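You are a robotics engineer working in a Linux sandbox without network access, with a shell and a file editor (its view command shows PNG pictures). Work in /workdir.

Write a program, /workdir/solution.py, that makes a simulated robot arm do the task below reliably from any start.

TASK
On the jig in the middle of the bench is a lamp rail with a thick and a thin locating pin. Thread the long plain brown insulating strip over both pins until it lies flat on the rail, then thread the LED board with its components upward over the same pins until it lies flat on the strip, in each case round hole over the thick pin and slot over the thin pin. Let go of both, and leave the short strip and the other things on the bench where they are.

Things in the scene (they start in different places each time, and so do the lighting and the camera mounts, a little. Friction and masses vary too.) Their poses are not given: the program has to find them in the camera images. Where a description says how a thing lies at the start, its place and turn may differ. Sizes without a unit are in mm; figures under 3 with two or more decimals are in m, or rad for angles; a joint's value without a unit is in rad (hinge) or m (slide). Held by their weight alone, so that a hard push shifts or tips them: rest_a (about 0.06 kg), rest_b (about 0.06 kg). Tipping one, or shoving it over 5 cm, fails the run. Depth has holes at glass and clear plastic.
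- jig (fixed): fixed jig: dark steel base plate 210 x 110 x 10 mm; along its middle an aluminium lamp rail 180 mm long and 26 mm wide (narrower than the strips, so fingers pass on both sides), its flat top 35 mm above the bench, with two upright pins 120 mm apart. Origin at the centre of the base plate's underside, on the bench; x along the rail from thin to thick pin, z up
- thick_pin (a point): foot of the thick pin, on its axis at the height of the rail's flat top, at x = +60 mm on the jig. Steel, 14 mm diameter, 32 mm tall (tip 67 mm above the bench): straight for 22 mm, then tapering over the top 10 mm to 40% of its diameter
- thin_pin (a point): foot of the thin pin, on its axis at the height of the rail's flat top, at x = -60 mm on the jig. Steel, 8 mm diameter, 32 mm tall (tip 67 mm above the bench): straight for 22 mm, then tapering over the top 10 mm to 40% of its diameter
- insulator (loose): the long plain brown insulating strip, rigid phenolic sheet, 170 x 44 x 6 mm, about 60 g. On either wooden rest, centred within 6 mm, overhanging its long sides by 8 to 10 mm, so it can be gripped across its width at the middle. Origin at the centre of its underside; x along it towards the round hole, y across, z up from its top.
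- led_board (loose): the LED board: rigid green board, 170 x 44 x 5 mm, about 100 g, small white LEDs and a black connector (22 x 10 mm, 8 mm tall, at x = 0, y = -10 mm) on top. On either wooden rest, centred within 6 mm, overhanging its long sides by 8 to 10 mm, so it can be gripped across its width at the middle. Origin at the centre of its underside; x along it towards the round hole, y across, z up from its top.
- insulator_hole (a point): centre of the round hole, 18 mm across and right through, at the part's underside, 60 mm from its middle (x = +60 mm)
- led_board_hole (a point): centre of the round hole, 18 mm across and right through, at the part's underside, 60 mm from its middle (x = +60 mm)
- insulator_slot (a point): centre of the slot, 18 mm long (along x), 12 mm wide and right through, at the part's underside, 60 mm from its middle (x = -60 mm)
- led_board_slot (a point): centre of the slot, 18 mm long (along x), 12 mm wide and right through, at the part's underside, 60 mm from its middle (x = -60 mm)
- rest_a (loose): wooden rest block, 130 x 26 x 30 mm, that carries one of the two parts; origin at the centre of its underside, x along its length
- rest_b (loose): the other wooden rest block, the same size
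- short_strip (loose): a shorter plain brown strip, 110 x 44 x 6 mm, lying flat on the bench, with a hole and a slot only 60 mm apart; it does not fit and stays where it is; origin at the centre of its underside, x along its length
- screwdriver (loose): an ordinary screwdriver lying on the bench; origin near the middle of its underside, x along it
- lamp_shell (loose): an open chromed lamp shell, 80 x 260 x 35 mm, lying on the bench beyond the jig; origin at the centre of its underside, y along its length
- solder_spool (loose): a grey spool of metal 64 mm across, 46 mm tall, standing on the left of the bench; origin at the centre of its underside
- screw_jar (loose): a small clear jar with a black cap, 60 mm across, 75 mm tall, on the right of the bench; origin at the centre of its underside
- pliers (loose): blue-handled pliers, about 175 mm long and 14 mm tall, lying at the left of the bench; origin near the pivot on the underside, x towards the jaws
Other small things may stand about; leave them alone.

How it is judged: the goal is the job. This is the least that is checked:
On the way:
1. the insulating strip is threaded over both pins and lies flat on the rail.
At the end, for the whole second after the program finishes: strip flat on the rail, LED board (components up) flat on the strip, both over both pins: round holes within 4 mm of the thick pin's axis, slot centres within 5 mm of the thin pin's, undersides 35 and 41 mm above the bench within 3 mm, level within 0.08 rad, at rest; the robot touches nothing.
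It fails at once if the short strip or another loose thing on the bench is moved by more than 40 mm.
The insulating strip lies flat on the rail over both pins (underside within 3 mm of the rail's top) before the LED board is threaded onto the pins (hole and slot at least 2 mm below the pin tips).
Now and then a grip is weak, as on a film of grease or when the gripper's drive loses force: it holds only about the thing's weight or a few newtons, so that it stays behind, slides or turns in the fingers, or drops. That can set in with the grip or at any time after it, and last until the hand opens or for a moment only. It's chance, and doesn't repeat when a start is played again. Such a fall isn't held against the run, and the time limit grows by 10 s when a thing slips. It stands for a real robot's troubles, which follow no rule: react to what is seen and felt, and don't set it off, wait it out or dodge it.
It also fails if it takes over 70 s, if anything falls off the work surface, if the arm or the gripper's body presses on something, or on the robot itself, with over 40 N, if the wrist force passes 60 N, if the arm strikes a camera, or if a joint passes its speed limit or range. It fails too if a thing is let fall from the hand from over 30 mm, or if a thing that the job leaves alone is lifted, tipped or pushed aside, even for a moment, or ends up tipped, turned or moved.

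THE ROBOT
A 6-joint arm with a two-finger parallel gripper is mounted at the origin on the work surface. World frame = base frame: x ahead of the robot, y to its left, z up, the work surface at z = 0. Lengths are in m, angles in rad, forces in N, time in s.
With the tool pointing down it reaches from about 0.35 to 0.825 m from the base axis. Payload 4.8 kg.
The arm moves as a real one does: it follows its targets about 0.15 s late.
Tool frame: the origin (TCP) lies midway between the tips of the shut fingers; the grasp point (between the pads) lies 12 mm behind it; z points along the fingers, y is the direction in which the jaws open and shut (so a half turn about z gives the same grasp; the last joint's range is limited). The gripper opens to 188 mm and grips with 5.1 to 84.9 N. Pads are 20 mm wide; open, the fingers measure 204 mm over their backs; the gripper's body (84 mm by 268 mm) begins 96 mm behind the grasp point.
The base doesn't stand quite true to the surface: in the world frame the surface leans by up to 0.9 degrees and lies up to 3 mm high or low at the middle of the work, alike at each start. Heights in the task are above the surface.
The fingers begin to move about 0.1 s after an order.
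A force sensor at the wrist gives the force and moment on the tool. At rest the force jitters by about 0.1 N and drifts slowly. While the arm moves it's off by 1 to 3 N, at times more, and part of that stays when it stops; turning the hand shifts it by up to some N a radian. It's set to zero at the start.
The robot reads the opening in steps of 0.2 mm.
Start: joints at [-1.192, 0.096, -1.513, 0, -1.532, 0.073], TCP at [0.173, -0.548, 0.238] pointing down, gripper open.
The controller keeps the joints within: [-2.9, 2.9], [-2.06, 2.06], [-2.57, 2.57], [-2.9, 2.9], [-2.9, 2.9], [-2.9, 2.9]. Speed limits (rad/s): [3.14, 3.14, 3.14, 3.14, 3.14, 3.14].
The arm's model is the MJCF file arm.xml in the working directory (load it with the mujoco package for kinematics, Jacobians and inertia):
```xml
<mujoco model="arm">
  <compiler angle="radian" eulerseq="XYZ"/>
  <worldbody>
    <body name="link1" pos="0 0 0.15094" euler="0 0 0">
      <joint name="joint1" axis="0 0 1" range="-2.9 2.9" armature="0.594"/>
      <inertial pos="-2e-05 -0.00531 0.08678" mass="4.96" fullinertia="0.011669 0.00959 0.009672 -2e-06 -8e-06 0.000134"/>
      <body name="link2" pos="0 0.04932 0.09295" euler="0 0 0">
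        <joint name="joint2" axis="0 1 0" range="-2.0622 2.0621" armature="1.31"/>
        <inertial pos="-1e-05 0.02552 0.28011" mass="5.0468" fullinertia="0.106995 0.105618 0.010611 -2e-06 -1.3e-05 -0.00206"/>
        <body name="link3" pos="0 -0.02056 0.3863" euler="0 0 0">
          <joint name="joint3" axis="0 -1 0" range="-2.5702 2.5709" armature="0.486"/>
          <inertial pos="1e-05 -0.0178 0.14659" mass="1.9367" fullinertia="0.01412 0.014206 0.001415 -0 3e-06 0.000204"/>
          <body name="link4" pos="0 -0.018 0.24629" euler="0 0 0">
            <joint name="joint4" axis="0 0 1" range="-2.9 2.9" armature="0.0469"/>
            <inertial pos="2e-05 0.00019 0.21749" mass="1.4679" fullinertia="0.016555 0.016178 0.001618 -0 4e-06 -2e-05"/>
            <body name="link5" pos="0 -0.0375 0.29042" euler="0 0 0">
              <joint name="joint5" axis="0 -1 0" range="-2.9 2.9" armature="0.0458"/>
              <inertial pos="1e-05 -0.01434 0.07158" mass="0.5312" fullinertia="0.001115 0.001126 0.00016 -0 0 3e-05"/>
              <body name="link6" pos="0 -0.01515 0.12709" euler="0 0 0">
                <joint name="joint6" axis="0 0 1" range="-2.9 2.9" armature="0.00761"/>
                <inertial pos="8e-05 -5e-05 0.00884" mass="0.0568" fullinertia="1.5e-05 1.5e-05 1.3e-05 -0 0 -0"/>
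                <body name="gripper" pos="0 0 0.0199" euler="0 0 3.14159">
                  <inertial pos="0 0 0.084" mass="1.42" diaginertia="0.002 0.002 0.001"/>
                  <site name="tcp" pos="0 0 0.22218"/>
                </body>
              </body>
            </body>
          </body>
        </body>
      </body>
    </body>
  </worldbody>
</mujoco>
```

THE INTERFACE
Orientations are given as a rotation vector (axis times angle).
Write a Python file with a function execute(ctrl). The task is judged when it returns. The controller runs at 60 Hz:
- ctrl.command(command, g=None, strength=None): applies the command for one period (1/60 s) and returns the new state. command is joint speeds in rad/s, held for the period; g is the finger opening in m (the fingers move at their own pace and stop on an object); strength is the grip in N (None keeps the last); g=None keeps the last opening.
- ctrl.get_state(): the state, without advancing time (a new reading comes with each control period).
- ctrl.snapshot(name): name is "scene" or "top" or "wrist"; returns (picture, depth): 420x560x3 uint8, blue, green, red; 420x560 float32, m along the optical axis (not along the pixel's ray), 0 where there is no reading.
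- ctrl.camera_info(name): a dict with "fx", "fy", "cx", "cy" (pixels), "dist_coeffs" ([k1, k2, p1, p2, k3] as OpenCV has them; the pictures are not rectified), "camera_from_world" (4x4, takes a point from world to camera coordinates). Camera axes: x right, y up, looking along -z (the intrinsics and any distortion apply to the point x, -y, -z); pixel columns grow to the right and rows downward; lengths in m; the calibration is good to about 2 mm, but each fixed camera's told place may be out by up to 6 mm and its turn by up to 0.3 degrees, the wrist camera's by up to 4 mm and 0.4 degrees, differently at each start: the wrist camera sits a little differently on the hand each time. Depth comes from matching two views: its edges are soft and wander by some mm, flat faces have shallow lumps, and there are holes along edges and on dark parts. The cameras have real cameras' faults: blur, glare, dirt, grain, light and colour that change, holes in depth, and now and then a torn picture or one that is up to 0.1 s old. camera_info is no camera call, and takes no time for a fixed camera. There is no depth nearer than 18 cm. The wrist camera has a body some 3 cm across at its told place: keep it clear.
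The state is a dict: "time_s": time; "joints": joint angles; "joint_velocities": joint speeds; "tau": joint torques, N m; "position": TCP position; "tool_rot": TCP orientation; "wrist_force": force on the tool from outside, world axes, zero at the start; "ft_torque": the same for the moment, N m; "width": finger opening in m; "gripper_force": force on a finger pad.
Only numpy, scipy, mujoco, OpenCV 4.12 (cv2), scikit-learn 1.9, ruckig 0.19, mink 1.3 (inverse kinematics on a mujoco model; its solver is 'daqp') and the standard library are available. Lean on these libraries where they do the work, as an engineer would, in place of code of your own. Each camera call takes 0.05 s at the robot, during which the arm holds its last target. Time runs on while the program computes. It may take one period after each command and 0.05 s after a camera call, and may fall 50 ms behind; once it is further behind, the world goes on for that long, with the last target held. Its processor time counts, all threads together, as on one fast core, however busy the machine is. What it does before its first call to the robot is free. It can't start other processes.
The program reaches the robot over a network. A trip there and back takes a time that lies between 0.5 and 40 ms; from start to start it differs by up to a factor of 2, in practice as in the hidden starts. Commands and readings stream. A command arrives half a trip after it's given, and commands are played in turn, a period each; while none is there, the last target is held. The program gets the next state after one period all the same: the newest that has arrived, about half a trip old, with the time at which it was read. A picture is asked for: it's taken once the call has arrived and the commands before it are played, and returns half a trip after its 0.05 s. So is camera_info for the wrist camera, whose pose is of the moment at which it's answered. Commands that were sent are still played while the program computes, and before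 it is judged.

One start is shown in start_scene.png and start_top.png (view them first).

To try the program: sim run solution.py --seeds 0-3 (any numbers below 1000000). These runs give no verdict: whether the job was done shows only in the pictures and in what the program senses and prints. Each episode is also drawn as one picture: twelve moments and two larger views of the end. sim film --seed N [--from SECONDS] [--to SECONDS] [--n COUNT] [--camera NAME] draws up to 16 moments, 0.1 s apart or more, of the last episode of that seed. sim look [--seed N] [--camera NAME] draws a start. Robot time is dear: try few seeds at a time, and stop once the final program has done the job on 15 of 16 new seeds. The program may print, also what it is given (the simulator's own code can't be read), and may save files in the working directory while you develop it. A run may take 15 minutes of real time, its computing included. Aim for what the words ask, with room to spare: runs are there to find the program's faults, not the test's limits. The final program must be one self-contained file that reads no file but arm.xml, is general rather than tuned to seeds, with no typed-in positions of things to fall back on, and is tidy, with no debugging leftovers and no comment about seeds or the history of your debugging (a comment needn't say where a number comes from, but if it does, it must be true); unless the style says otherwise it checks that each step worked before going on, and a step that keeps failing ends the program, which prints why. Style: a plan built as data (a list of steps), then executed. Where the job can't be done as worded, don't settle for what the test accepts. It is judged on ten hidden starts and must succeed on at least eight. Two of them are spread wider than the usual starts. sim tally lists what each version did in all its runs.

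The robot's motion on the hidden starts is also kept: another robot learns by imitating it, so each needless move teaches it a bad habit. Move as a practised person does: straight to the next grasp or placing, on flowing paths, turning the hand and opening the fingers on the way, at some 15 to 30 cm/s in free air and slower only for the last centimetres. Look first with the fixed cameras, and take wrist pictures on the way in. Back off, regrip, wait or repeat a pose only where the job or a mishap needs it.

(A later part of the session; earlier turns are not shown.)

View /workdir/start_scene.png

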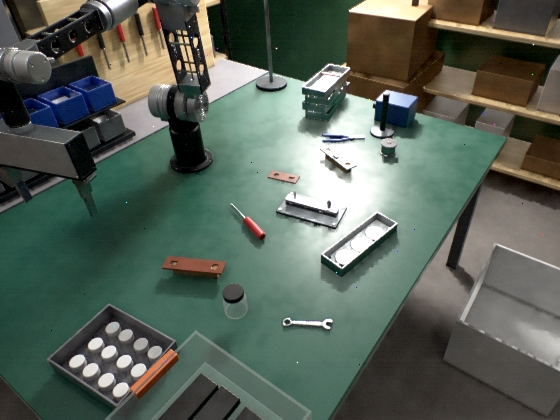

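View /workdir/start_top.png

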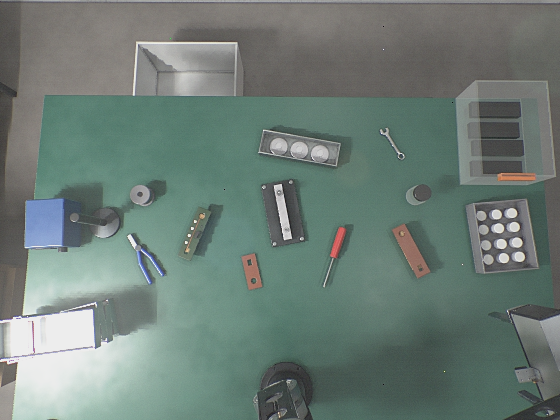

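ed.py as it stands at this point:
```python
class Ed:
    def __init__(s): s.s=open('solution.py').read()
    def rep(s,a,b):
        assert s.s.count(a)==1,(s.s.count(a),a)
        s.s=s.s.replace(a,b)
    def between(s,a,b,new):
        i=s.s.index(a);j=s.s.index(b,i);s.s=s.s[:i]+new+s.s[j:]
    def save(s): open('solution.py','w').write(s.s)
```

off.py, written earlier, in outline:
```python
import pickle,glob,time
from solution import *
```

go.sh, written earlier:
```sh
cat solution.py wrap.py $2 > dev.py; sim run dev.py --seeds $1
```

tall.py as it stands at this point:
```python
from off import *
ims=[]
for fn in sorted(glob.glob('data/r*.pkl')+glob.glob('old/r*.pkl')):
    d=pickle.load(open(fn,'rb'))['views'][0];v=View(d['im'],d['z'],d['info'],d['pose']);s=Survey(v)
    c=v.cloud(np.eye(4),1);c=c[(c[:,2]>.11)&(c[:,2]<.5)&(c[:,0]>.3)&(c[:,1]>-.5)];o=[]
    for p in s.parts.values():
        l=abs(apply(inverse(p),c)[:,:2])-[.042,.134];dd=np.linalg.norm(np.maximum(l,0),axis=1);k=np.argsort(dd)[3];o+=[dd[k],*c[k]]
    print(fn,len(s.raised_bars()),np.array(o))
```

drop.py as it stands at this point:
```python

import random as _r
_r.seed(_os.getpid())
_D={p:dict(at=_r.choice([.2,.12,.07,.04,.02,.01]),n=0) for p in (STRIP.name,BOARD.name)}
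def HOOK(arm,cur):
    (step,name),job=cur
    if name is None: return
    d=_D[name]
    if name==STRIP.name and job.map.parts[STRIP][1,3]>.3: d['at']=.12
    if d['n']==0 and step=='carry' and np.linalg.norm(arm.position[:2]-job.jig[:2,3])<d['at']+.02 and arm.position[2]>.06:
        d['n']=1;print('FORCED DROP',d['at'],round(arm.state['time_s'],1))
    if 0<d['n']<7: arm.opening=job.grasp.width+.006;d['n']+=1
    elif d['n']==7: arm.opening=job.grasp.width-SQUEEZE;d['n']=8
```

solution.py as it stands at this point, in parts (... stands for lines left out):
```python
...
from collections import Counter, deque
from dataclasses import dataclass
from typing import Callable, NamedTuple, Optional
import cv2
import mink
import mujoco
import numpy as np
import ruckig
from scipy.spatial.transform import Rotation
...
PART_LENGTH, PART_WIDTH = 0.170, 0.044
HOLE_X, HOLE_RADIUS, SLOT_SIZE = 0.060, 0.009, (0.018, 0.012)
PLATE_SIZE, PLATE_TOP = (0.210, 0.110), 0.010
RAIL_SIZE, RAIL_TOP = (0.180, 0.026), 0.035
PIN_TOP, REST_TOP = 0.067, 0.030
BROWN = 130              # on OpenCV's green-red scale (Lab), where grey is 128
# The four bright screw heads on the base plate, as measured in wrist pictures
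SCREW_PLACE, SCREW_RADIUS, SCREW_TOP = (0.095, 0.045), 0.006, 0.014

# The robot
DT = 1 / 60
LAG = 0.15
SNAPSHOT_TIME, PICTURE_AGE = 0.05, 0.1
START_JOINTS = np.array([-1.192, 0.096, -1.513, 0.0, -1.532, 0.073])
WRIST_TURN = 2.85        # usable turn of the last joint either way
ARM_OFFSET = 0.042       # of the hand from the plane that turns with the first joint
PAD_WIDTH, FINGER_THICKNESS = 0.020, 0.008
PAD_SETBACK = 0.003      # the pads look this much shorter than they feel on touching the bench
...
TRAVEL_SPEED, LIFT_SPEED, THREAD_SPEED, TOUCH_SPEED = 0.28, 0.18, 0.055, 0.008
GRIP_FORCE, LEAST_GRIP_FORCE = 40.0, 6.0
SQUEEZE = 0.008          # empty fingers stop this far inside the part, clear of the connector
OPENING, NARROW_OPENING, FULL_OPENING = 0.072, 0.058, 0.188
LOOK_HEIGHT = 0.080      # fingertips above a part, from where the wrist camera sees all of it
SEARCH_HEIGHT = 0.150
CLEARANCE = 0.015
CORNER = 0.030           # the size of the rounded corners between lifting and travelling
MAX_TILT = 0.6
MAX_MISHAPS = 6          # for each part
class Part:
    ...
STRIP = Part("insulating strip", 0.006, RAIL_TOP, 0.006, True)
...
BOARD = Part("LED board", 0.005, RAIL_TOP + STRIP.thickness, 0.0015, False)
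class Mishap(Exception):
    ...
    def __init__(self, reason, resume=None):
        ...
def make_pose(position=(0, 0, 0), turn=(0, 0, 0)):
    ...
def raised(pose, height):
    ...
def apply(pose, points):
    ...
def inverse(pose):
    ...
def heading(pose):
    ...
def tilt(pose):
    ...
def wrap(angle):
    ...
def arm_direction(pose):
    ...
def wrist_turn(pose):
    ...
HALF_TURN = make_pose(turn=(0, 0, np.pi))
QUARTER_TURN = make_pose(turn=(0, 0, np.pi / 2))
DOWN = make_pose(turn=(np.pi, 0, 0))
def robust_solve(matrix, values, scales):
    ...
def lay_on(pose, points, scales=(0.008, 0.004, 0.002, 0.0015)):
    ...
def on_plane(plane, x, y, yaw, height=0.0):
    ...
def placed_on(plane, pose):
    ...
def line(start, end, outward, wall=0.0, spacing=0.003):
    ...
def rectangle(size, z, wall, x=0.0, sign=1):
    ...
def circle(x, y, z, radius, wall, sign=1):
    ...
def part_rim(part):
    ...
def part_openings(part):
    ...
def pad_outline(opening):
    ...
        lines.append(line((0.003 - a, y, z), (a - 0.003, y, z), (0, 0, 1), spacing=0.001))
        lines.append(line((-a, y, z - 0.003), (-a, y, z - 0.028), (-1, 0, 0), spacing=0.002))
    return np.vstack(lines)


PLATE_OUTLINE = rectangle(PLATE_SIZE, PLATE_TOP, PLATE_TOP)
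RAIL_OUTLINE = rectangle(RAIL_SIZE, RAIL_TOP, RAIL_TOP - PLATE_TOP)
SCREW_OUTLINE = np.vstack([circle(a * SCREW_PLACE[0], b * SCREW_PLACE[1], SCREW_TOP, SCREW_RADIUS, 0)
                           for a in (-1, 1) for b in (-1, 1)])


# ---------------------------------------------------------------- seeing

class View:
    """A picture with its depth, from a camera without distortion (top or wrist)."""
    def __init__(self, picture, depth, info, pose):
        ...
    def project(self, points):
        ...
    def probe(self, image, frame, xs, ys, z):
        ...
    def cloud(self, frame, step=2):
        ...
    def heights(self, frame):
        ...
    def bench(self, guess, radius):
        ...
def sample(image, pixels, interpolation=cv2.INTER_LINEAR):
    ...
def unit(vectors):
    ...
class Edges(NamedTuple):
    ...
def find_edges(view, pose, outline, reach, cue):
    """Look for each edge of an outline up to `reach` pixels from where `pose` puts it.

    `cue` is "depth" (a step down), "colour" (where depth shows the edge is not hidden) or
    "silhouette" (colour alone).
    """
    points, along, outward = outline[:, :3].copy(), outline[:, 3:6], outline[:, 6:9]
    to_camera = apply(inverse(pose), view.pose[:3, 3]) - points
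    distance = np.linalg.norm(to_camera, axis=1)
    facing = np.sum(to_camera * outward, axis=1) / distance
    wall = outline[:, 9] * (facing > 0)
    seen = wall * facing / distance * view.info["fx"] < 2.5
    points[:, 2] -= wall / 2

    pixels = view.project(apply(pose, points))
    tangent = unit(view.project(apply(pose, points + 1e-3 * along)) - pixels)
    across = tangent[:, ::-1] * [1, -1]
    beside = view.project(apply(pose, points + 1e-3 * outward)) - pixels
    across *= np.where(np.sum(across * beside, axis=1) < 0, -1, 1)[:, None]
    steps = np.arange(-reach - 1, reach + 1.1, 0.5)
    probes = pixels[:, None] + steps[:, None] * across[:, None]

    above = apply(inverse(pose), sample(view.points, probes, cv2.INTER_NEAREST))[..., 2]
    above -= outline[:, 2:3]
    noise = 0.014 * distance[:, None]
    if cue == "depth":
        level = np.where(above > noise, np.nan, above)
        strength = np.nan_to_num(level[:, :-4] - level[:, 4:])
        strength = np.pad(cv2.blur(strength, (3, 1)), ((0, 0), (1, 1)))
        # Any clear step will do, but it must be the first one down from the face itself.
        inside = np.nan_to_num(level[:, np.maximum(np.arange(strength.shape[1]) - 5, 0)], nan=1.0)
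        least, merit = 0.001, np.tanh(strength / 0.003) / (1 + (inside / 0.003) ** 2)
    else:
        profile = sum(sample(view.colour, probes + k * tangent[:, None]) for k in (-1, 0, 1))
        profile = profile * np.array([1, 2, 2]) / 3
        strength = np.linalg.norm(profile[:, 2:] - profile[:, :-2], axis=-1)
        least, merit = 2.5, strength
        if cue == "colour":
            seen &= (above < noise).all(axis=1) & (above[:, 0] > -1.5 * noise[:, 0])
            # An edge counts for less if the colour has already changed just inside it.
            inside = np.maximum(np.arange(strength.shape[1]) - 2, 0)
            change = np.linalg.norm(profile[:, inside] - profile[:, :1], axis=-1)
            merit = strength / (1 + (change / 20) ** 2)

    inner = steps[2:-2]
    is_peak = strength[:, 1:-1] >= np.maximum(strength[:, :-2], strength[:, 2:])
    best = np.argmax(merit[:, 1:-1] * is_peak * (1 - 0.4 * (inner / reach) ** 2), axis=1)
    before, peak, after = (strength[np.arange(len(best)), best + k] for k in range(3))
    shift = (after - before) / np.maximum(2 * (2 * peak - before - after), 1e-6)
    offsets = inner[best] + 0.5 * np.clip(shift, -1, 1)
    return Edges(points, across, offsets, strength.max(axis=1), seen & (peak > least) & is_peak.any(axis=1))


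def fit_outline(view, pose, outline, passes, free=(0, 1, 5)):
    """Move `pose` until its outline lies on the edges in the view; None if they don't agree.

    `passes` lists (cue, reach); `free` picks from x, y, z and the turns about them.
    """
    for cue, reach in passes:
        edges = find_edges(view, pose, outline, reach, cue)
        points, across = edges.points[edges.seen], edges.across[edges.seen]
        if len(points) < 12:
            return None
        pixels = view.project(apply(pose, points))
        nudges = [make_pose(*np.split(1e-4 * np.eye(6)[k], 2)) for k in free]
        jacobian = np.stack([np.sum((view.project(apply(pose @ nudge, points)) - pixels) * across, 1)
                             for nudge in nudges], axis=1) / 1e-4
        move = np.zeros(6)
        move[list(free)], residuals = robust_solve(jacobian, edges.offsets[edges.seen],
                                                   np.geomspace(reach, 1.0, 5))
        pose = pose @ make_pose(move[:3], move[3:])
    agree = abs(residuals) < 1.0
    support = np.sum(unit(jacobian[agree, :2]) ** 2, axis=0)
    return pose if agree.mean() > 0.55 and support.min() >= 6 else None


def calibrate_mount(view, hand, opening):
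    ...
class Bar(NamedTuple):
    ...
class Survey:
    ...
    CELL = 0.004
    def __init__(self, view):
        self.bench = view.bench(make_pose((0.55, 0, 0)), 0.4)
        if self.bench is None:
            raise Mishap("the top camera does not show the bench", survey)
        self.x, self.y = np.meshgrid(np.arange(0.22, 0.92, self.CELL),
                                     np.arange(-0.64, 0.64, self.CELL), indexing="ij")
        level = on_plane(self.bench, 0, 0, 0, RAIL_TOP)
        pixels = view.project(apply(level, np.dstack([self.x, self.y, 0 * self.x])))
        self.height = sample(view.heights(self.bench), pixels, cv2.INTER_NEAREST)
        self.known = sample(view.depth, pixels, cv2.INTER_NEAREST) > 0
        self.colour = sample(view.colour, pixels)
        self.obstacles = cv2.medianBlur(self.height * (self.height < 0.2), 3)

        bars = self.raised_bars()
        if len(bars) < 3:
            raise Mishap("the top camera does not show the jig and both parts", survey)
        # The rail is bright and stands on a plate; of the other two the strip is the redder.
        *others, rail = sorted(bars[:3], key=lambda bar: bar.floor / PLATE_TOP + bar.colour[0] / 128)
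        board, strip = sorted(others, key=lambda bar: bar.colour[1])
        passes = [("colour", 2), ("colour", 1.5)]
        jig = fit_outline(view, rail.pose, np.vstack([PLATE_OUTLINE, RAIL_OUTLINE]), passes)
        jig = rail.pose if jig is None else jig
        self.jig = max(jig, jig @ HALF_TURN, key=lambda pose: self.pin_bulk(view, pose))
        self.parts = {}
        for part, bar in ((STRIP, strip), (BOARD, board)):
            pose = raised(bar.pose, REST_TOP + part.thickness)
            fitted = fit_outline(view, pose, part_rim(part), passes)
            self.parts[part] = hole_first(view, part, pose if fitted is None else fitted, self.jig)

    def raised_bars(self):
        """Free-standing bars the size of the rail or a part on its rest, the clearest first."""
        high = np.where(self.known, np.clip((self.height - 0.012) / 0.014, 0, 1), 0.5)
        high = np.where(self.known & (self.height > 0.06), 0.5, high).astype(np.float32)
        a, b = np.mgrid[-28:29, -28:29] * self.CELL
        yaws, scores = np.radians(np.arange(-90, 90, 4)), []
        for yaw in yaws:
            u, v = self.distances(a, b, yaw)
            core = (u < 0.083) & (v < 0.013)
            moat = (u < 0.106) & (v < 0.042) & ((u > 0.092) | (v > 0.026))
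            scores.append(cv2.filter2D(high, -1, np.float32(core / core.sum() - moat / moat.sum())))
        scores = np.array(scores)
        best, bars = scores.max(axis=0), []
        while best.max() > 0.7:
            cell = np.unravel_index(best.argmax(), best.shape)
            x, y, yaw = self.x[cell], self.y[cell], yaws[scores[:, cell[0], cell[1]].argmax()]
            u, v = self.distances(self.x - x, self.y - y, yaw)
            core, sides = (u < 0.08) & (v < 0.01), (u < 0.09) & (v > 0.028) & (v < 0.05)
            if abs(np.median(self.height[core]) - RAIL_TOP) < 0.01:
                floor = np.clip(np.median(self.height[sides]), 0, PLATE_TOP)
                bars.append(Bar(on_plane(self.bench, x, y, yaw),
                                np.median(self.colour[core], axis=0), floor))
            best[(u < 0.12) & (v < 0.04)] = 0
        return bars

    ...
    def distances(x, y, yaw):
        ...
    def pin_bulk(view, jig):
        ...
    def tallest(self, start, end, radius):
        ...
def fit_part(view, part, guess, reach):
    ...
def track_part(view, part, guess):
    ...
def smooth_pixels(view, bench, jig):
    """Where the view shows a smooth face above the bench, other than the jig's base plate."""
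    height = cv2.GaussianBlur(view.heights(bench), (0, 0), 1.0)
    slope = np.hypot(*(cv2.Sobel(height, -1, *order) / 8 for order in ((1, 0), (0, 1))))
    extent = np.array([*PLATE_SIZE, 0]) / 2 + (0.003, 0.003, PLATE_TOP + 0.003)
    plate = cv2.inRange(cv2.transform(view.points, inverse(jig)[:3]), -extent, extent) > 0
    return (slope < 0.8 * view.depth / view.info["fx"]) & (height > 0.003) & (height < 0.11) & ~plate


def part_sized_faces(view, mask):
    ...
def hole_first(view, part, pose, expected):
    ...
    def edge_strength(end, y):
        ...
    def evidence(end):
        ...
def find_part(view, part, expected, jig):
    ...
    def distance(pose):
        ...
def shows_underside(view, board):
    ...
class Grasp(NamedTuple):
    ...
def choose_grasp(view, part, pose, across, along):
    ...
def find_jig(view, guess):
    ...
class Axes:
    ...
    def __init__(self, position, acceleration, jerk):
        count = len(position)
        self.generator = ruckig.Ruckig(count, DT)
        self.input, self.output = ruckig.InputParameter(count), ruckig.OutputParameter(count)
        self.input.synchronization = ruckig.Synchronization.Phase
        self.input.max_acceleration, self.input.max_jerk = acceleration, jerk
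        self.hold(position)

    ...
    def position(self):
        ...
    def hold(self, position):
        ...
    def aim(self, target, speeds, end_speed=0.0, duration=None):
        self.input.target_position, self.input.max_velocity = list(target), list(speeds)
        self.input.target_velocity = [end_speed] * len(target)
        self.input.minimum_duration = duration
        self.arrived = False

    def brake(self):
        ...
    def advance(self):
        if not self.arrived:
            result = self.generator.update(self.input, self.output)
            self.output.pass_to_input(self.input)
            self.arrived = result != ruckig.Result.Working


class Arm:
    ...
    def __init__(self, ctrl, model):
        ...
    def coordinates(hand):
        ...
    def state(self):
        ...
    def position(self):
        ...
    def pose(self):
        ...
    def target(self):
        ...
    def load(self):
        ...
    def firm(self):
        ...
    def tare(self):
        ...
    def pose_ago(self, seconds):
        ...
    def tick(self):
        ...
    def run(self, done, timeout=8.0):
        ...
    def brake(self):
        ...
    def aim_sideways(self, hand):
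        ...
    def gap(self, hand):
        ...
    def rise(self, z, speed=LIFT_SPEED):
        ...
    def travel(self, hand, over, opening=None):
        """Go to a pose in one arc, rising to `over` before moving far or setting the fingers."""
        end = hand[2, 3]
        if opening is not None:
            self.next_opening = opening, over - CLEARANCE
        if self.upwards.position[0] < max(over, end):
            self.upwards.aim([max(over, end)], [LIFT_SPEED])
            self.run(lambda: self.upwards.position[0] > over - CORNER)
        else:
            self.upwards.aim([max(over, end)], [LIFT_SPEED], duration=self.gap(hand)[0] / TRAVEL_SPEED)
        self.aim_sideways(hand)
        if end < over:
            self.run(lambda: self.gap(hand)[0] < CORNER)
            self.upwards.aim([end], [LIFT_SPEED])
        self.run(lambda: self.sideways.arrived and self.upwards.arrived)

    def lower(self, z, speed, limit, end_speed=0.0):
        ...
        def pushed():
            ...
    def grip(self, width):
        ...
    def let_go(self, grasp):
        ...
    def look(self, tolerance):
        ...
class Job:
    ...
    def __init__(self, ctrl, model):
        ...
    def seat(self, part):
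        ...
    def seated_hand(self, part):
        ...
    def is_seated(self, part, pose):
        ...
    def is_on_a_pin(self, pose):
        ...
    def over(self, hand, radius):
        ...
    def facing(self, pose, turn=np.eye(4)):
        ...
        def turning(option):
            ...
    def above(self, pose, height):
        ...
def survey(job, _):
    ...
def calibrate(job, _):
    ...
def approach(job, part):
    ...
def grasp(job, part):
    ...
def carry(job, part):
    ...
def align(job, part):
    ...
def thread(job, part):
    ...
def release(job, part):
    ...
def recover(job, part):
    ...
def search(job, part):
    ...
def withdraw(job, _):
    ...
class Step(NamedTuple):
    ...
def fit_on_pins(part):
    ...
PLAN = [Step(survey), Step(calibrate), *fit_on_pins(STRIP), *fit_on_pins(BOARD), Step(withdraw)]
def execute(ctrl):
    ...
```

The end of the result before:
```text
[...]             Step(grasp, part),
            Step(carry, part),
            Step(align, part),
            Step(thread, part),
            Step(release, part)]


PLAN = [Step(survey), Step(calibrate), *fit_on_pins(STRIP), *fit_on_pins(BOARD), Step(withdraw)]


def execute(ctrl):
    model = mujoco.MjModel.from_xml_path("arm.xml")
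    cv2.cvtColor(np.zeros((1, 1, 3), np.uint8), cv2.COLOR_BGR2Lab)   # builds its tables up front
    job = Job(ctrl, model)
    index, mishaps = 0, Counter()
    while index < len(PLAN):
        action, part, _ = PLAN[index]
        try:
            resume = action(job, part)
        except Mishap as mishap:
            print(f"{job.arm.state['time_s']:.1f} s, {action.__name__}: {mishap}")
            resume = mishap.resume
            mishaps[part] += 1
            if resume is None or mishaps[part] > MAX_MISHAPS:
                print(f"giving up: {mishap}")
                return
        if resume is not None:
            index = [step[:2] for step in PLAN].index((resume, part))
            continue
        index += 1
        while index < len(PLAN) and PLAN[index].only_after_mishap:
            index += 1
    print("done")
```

```bash
cd /workdir; python - <<'E'
from ed import Ed
e=Ed()
e.rep('''SCREW_OUTLINE = np.vstack([circle(a * SCREW_PLACE[0], b * SCREW_PLACE[1], SCREW_TOP, SCREW_RADIUS, 0)
                           for a in (-1, 1) for b in (-1, 1)])''','''SCREW_OUTLINE = np.vstack([circle(a * SCREW_X, b * SCREW_Y, SCREW_TOP, SCREW_RADIUS, 0.0)
                           for a in (-1, 1) for b in (-1, 1)])''')
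e.rep("SCREW_PLACE, SCREW_RADIUS, SCREW_TOP = (0.095, 0.045),","SCREW_X, SCREW_Y, SCREW_RADIUS, SCREW_TOP = 0.095, 0.045,")
e.rep("    return Edges(points, across, offsets, strength.max(axis=1), seen & (peak > least) & is_peak.any(axis=1))","    seen &= (peak > least) & is_peak.any(axis=1)\n    return Edges(points, across, offsets, strength.max(axis=1), seen)")
e.rep('''        jacobian = np.stack([np.sum((view.project(apply(pose @ nudge, points)) - pixels) * across, 1)
                             for nudge in nudges], axis=1) / 1e-4''','''        nudged = np.array([view.project(apply(pose @ nudge, points)) for nudge in nudges])
        jacobian = np.sum((nudged - pixels) * across, axis=-1).T / 1e-4''')
e.rep("key=lambda bar: bar.floor / PLATE_TOP + bar.colour[0] / 128)","key=lambda b: b.floor / PLATE_TOP + b.colour[0] / 128)")
e.rep("key=lambda bar: bar.colour[1])","key=lambda b: b.colour[1])")
e.rep('''    return (slope < 0.8 * view.depth / view.info["fx"]) & (height > 0.003) & (height < 0.11) & ~plate''','''    smooth = slope < 0.8 * view.depth / view.info["fx"]
    return smooth & (height > 0.003) & (height < 0.11) & ~plate''')
e.rep('''            self.upwards.aim([max(over, end)], [LIFT_SPEED], duration=self.gap(hand)[0] / TRAVEL_SPEED)''','''            duration = self.gap(hand)[0] / TRAVEL_SPEED
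            self.upwards.aim([max(over, end)], [LIFT_SPEED], duration=duration)''')
e.save()
E
cat > fz.py <<'E'
from off import *
import solution,inspect,textwrap
r=np.random.default_rng(0);bad=0;n=0
for k in range(1500):
    a=Axes([.5,0,0,0,0],[0.55,0.55,3,2,2],[2.5,2.5,15,10,10]);u=Axes([.1],[.9],[7.])
    try:
        for j in range(6):
            s=10**r.uniform(-4,0);g=a.position+s*r.normal(size=5)*[.3,.3,1,.02,.02];w=abs(g-a.position)[:2]+1e-4;n+=1
            if r.random()<.2:a.brake();u.brake()
            else:
                a.aim(g,[*.28*np.maximum(unit(w),.4),1.4,.7,.7]);m=r.integers(4)
                u.aim([u.position[0]+s*r.normal()*.1],[[.18,.18,.055,.008][m]],-[0,.055,.008,0][m],r.uniform(0,3) if m==0 and r.random()<.5 else None)
            for _ in range(r.integers(1,150)):a.advance();u.advance()
    except Exception as ex: bad+=1;msg=str(ex)[:300]
print(bad,n,msg if bad else '')
src=textwrap.dedent(inspect.getsource(Survey.raised_bars)).replace("        best[(u < 0.12)","        SC.append((best.max(),x,y,np.median(self.height[core])))\n        best[(u < 0.12)")
solution.SC=SC=[];exec(src,solution.__dict__);Survey.raised_bars=solution.raised_bars
for fn in sorted(glob.glob('data/r*.pkl')+glob.glob('old/r1*.pkl')):
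    d=pickle.load(open(fn,'rb'))['views'][0];SC.clear();Survey(View(d['im'],d['z'],d['info'],d['pose']));print(np.array(SC)[:,0],np.array(SC)[3:,1:].ravel())
E
python fz.py
cat > drop.py <<'E'

import random as _r
_r.seed(_os.getpid())
_D={p:dict(at=_r.choice(['thread',.004,.008,.014]),n=0) for p in (STRIP.name,BOARD.name)}
def HOOK(arm,cur):
    (step,name),job=cur
    if name is None: return
    d=_D[name]
    if d['n']==0 and ((step=='thread' and arm.position[2]<.06) if d['at']=='thread' else (step in('carry','align') and np.linalg.norm(arm.position[:2]-job.jig[:2,3])<d['at']+.006)):
        d['n']=1;print('FORCED DROP',d['at'],round(arm.state['time_s'],1))
    if 0<d['n']<7: arm.opening=job.grasp.width+.006;d['n']+=1
    elif d['n']==7: arm.opening=job.grasp.width-SQUEEZE;d['n']=8
E
mv data/r*.pkl old/; sh go.sh 28-31 drop.py
```

```text
2 8997 
[ruckig] error in step 2 in dof: 2 for t sync: 0.000000 input: 
inp.synchronization = Synchronization.Phase
inp.current_position = [0.5017990271834513, 0.01488105949636106, -0.06516034069850905, 0.004760339434898381, 0.002410552614001877]
inp.current_velocity = [-4.336808689942018e-18, -2.428612866
[0.98 0.97 0.93 0.75] [ 0.45 -0.6   0.04]
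[0.99 0.97 0.94 0.76] [ 0.44 -0.6   0.03]
[0.99 0.98 0.92 0.73] [ 0.45 -0.6   0.03]
[0.98 0.97 0.92 0.72] [ 0.44 -0.6   0.03]
[0.99 0.98 0.91 0.73] [ 0.47 -0.6   0.04]
[0.99 0.98 0.93 0.75] [ 0.49 -0.6   0.04]
[0.99 0.98 0.91 0.75] [ 0.48 -0.6   0.04]
[0.99 0.97 0.93 0.76] [ 0.51 -0.6   0.04]
[0.97 0.97 0.95 0.73] [ 0.5  -0.6   0.03]
[0.99 0.97 0.93 0.77] [ 0.49 -0.6   0.04]
[0.98 0.96 0.89 0.75] [ 0.46 -0.6   0.04]
[0.99 0.98 0.95 0.72] [ 0.5  -0.6   0.04]
[0.99 0.98 0.95 0.7 ] [ 0.49 -0.6   0.03]
[0.99 0.98 0.93 0.77] [ 0.45 -0.6   0.03]
[0.97 0.97 0.93 0.72] [ 0.45 -0.6   0.03]
[0.99 0.98 0.93] []
seed 28: ran (20.57 s, 0.16 s of it while the program computed)
  peaks (forces smoothed over 0.04 s; joint_speed as a share of its limit): {'wrist_N': 4.15, 'joint_speed': 0.55}
  printed:
      3.1 approach v1 [637.2, -159.9, 37.9, 64.7, 0.3, -0.4]
      4.5 grasp    v0 w 43.6 err [-0.3 -1.2 -0.1] F [1.3 1.  1.5]
    FORCED DROP 0.004 6.5
    6.8 s, align: the part slipped out of the fingers
      7.8 search   v1 [520.1, 52.8, 57.7, -28.1, -13.2, -1.3]
      8.2 approach v1 [520.2, 52.8, 57.7, -28.1, -13.2, -1.3]
     10.0 grasp    v0 w 43.6 err [ 0.  -1.3 -0.1] F [1.8 2.  1.5]
     11.7 align    v1 hand [-1.1, 0.3, 11.7, -0.1, 0.1, -0.0] djig [-0.2, 0.4, -0.0, -0.2, 0.0, 0.0]
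     13.2 thread   v0 err [-0.1  0.2 -0.5] F [0.5 0.9 2.6]
    the insulating strip is in place
     13.4 release  v1 [-1.0, -0.0, -0.5, -0.0, -0.1, -0.0]
     15.3 approach v1 [590.1, 251.3, 31.1, 8.9, -0.3, -0.6]
     16.6 grasp    v0 w 43.4 err [ 0.2 -0.7 -0.1] F [1.3 1.6 2.9]
    FORCED DROP 0.004 18.2
    18.6 s, align: the part slipped out of the fingers
    the LED board is in place
     18.8 release  v1 [-0.8, -0.6, 0.0, -0.0, -0.2, 0.4]
    done
    data/r11352.pkl
seed 29: ran (16.31 s, 0.15 s of it while the program computed)
  peaks (forces smoothed over 0.04 s; joint_speed as a share of its limit): {'wrist_N': 3.23, 'joint_speed': 0.48}
  printed:
      2.9 approach v1 [573.6, -184.0, 36.8, 27.8, 0.2, -0.6]
      4.2 grasp    v0 w 43.6 err [-0.  -0.  -0.1] F [1.6 0.9 1.9]
    FORCED DROP 0.014 5.6
    5.9 s, align: the part slipped out of the fingers
      7.0 search   v1 [613.6, -10.6, 39.4, -16.1, -0.3, -0.7]
    the insulating strip is in place
      7.0 release  v1 [2.0, -1.8, 0.3, -0.0, 0.1, -0.0]
      8.5 approach v1 [479.9, 158.9, 31.1, -18.3, -0.3, -0.0]
      9.8 grasp    v0 w 43.4 err [ 0.2 -0.7 -0.1] F [1.  0.8 2.3]
    10.1 s, carry: the grip on the LED board went weak
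    10.2 s, recover: the part slipped out of the fingers
     11.1 approach v1 [477.9, 158.3, 33.0, -18.0, -0.4, -0.2]
     12.4 grasp    v0 w 43.3 err [-0.1 -0.2 -0.1] F [0.9 1.  1.8]
    FORCED DROP 0.004 14.0
    14.3 s, align: the part slipped out of the fingers
    the LED board is in place
     14.6 release  v1 [0.3, -1.0, 0.6, -0.2, 0.0, 1.0]
    done
    data/r11353.pkl
seed 30: ran (15.21 s, 0.15 s of it while the program computed)
  peaks (forces smoothed over 0.04 s; joint_speed as a share of its limit): {'wrist_N': 3.71, 'joint_speed': 0.34}
  printed:
      4.3 approach v1 [526.1, 290.9, 29.8, -46.5, -0.9, -0.6]
      5.6 grasp    v0 w 43.6 err [-0.  -0.1 -0.1] F [1.  1.1 1.2]
    FORCED DROP 0.008 7.9
    8.3 s, align: the part slipped out of the fingers
    the insulating strip is in place
      8.5 release  v1 [-3.0, -2.6, -0.3, 0.2, -0.2, 0.3]
     10.1 approach v1 [449.5, -283.3, 37.3, 9.0, -0.3, -0.3]
     11.4 grasp    v0 w 43.4 err [ 0.1 -0.1 -0.1] F [0.9 0.7 1.9]
    FORCED DROP 0.008 12.9
    13.2 s, align: the part slipped out of the fingers
    the LED board is in place
     13.5 release  v1 [-2.6, -1.7, 0.0, 1.3, -0.2, 0.6]
    done
    data/r11354.pkl
seed 31: ran (14.11 s, 0.16 s of it while the program computed)
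  peaks (forces smoothed over 0.04 s; joint_speed as a share of its limit): {'wrist_N': 3.84, 'joint_speed': 0.17}
  printed:
      2.8 approach v1 [545.4, -228.2, 37.5, -24.9, -0.3, -1.0]
      4.2 grasp    v0 w 43.6 err [-0.1  0.  -0.1] F [1.1 1.4 1.6]
    FORCED DROP 0.004 5.7
    6.0 s, align: the part slipped out of the fingers
    the insulating strip is in place
      6.2 release  v1 [1.2, 1.5, -0.9, -0.5, 0.5, -0.2]
      8.3 approach v1 [582.8, 293.4, 29.3, 32.4, 0.5, -0.7]
      9.7 grasp    v0 w 43.4 err [-0.  -0.1 -0.1] F [1.2 2.1 1.8]
    FORCED DROP 0.008 11.9
    12.2 s, align: the part slipped out of the fingers
    the LED board is in place
     12.4 release  v1 [0.1, -0.3, 0.5, 1.7, 0.1, 1.1]
    done
    data/r11355.pkl
seed 28 drawn, picture: /workdir/pics/film_39_28.png
seed 29 drawn, picture: /workdir/pics/film_39_29.png
seed 30 drawn, picture: /workdir/pics/film_39_30.png
seed 31 drawn, picture: /workdir/pics/film_39_31.png
4 run
```

```bash
cd /workdir; python - <<'E'
from ed import Ed
e=Ed()
e.rep("        self.input.synchronization = ruckig.Synchronization.Phase\n","")
e.rep("        self.input.minimum_duration = duration\n","        self.input.minimum_duration = duration\n        self.input.synchronization = ruckig.Synchronization.Phase\n")
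e.rep('''        if not self.arrived:
            result = self.generator.update(self.input, self.output)
            self.output.pass_to_input(self.input)
            self.arrived = result != ruckig.Result.Working
''','''        if self.arrived:
            return
        try:
            result = self.generator.update(self.input, self.output)
        except ruckig.RuckigError:       # a vanishingly short move cannot always be synchronised
            self.input.synchronization = ruckig.Synchronization.No
            result = self.generator.update(self.input, self.output)
        self.output.pass_to_input(self.input)
        self.arrived = result != ruckig.Result.Working
''')
e.save()
E
sed -i 's/range(1500)/range(8000)/; /^src=/,$d' fz.py; python fz.py; python -m pyflakes solution.py 2>/dev/null; sim run solution.py --seeds 100-107
```

```text
0 48000 
seed 100: ran (18.54 s, 0.16 s of it while the program computed)
  peaks (forces smoothed over 0.04 s; joint_speed as a share of its limit): {'wrist_N': 4.43, 'joint_speed': 0.23}
  printed:
    the insulating strip is in place
    the LED board is in place
    done
seed 101: ran (17.06 s, 0.17 s of it while the program computed)
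  peaks (forces smoothed over 0.04 s; joint_speed as a share of its limit): {'wrist_N': 4.15, 'joint_speed': 0.17}
  printed:
    the insulating strip is in place
    the LED board is in place
    done
seed 102: ran (18.29 s, 0.16 s of it while the program computed)
  peaks (forces smoothed over 0.04 s; joint_speed as a share of its limit): {'wrist_N': 3.75, 'joint_speed': 0.55}
  printed:
    the insulating strip is in place
    the LED board is in place
    done
seed 103: ran (19.87 s, 0.15 s of it while the program computed)
  peaks (forces smoothed over 0.04 s; joint_speed as a share of its limit): {'wrist_N': 3.62, 'joint_speed': 0.27}
  printed:
    the insulating strip is in place
    the LED board is in place
    done
seed 104: ran (20.51 s, 0.13 s of it while the program computed)
  peaks (forces smoothed over 0.04 s; joint_speed as a share of its limit): {'wrist_N': 3.92, 'joint_speed': 0.28}
  printed:
    the insulating strip is in place
    the LED board is in place
    done
seed 105: ran (17.87 s, 0.14 s of it while the program computed)
  peaks (forces smoothed over 0.04 s; joint_speed as a share of its limit): {'wrist_N': 4.22, 'joint_speed': 0.2}
  printed:
    the insulating strip is in place
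    the LED board is in place
    done
seed 106: ran (22.12 s, 0.16 s of it while the program computed)
  peaks (forces smoothed over 0.04 s; joint_speed as a share of its limit): {'wrist_N': 3.86, 'joint_speed': 0.45}
  printed:
    the insulating strip is in place
    the LED board is in place
    done
seed 107: ran (17.11 s, 0.14 s of it while the program computed)
  peaks (forces smoothed over 0.04 s; joint_speed as a share of its limit): {'wrist_N': 4.6, 'joint_speed': 0.41}
  printed:
    the insulating strip is in place
    the LED board is in place
    done
seed 100 drawn, picture: /workdir/pics/film_47_100.png
seed 101 drawn, picture: /workdir/pics/film_47_101.png
seed 102 drawn, picture: /workdir/pics/film_47_102.png
seed 103 drawn, picture: /workdir/pics/film_47_103.png
seed 104 drawn, picture: /workdir/pics/film_47_104.png
seed 105 drawn, picture: /workdir/pics/film_47_105.png
seed 106 drawn, picture: /workdir/pics/film_47_106.png
seed 107 drawn, picture: /workdir/pics/film_47_107.png
8 run
```

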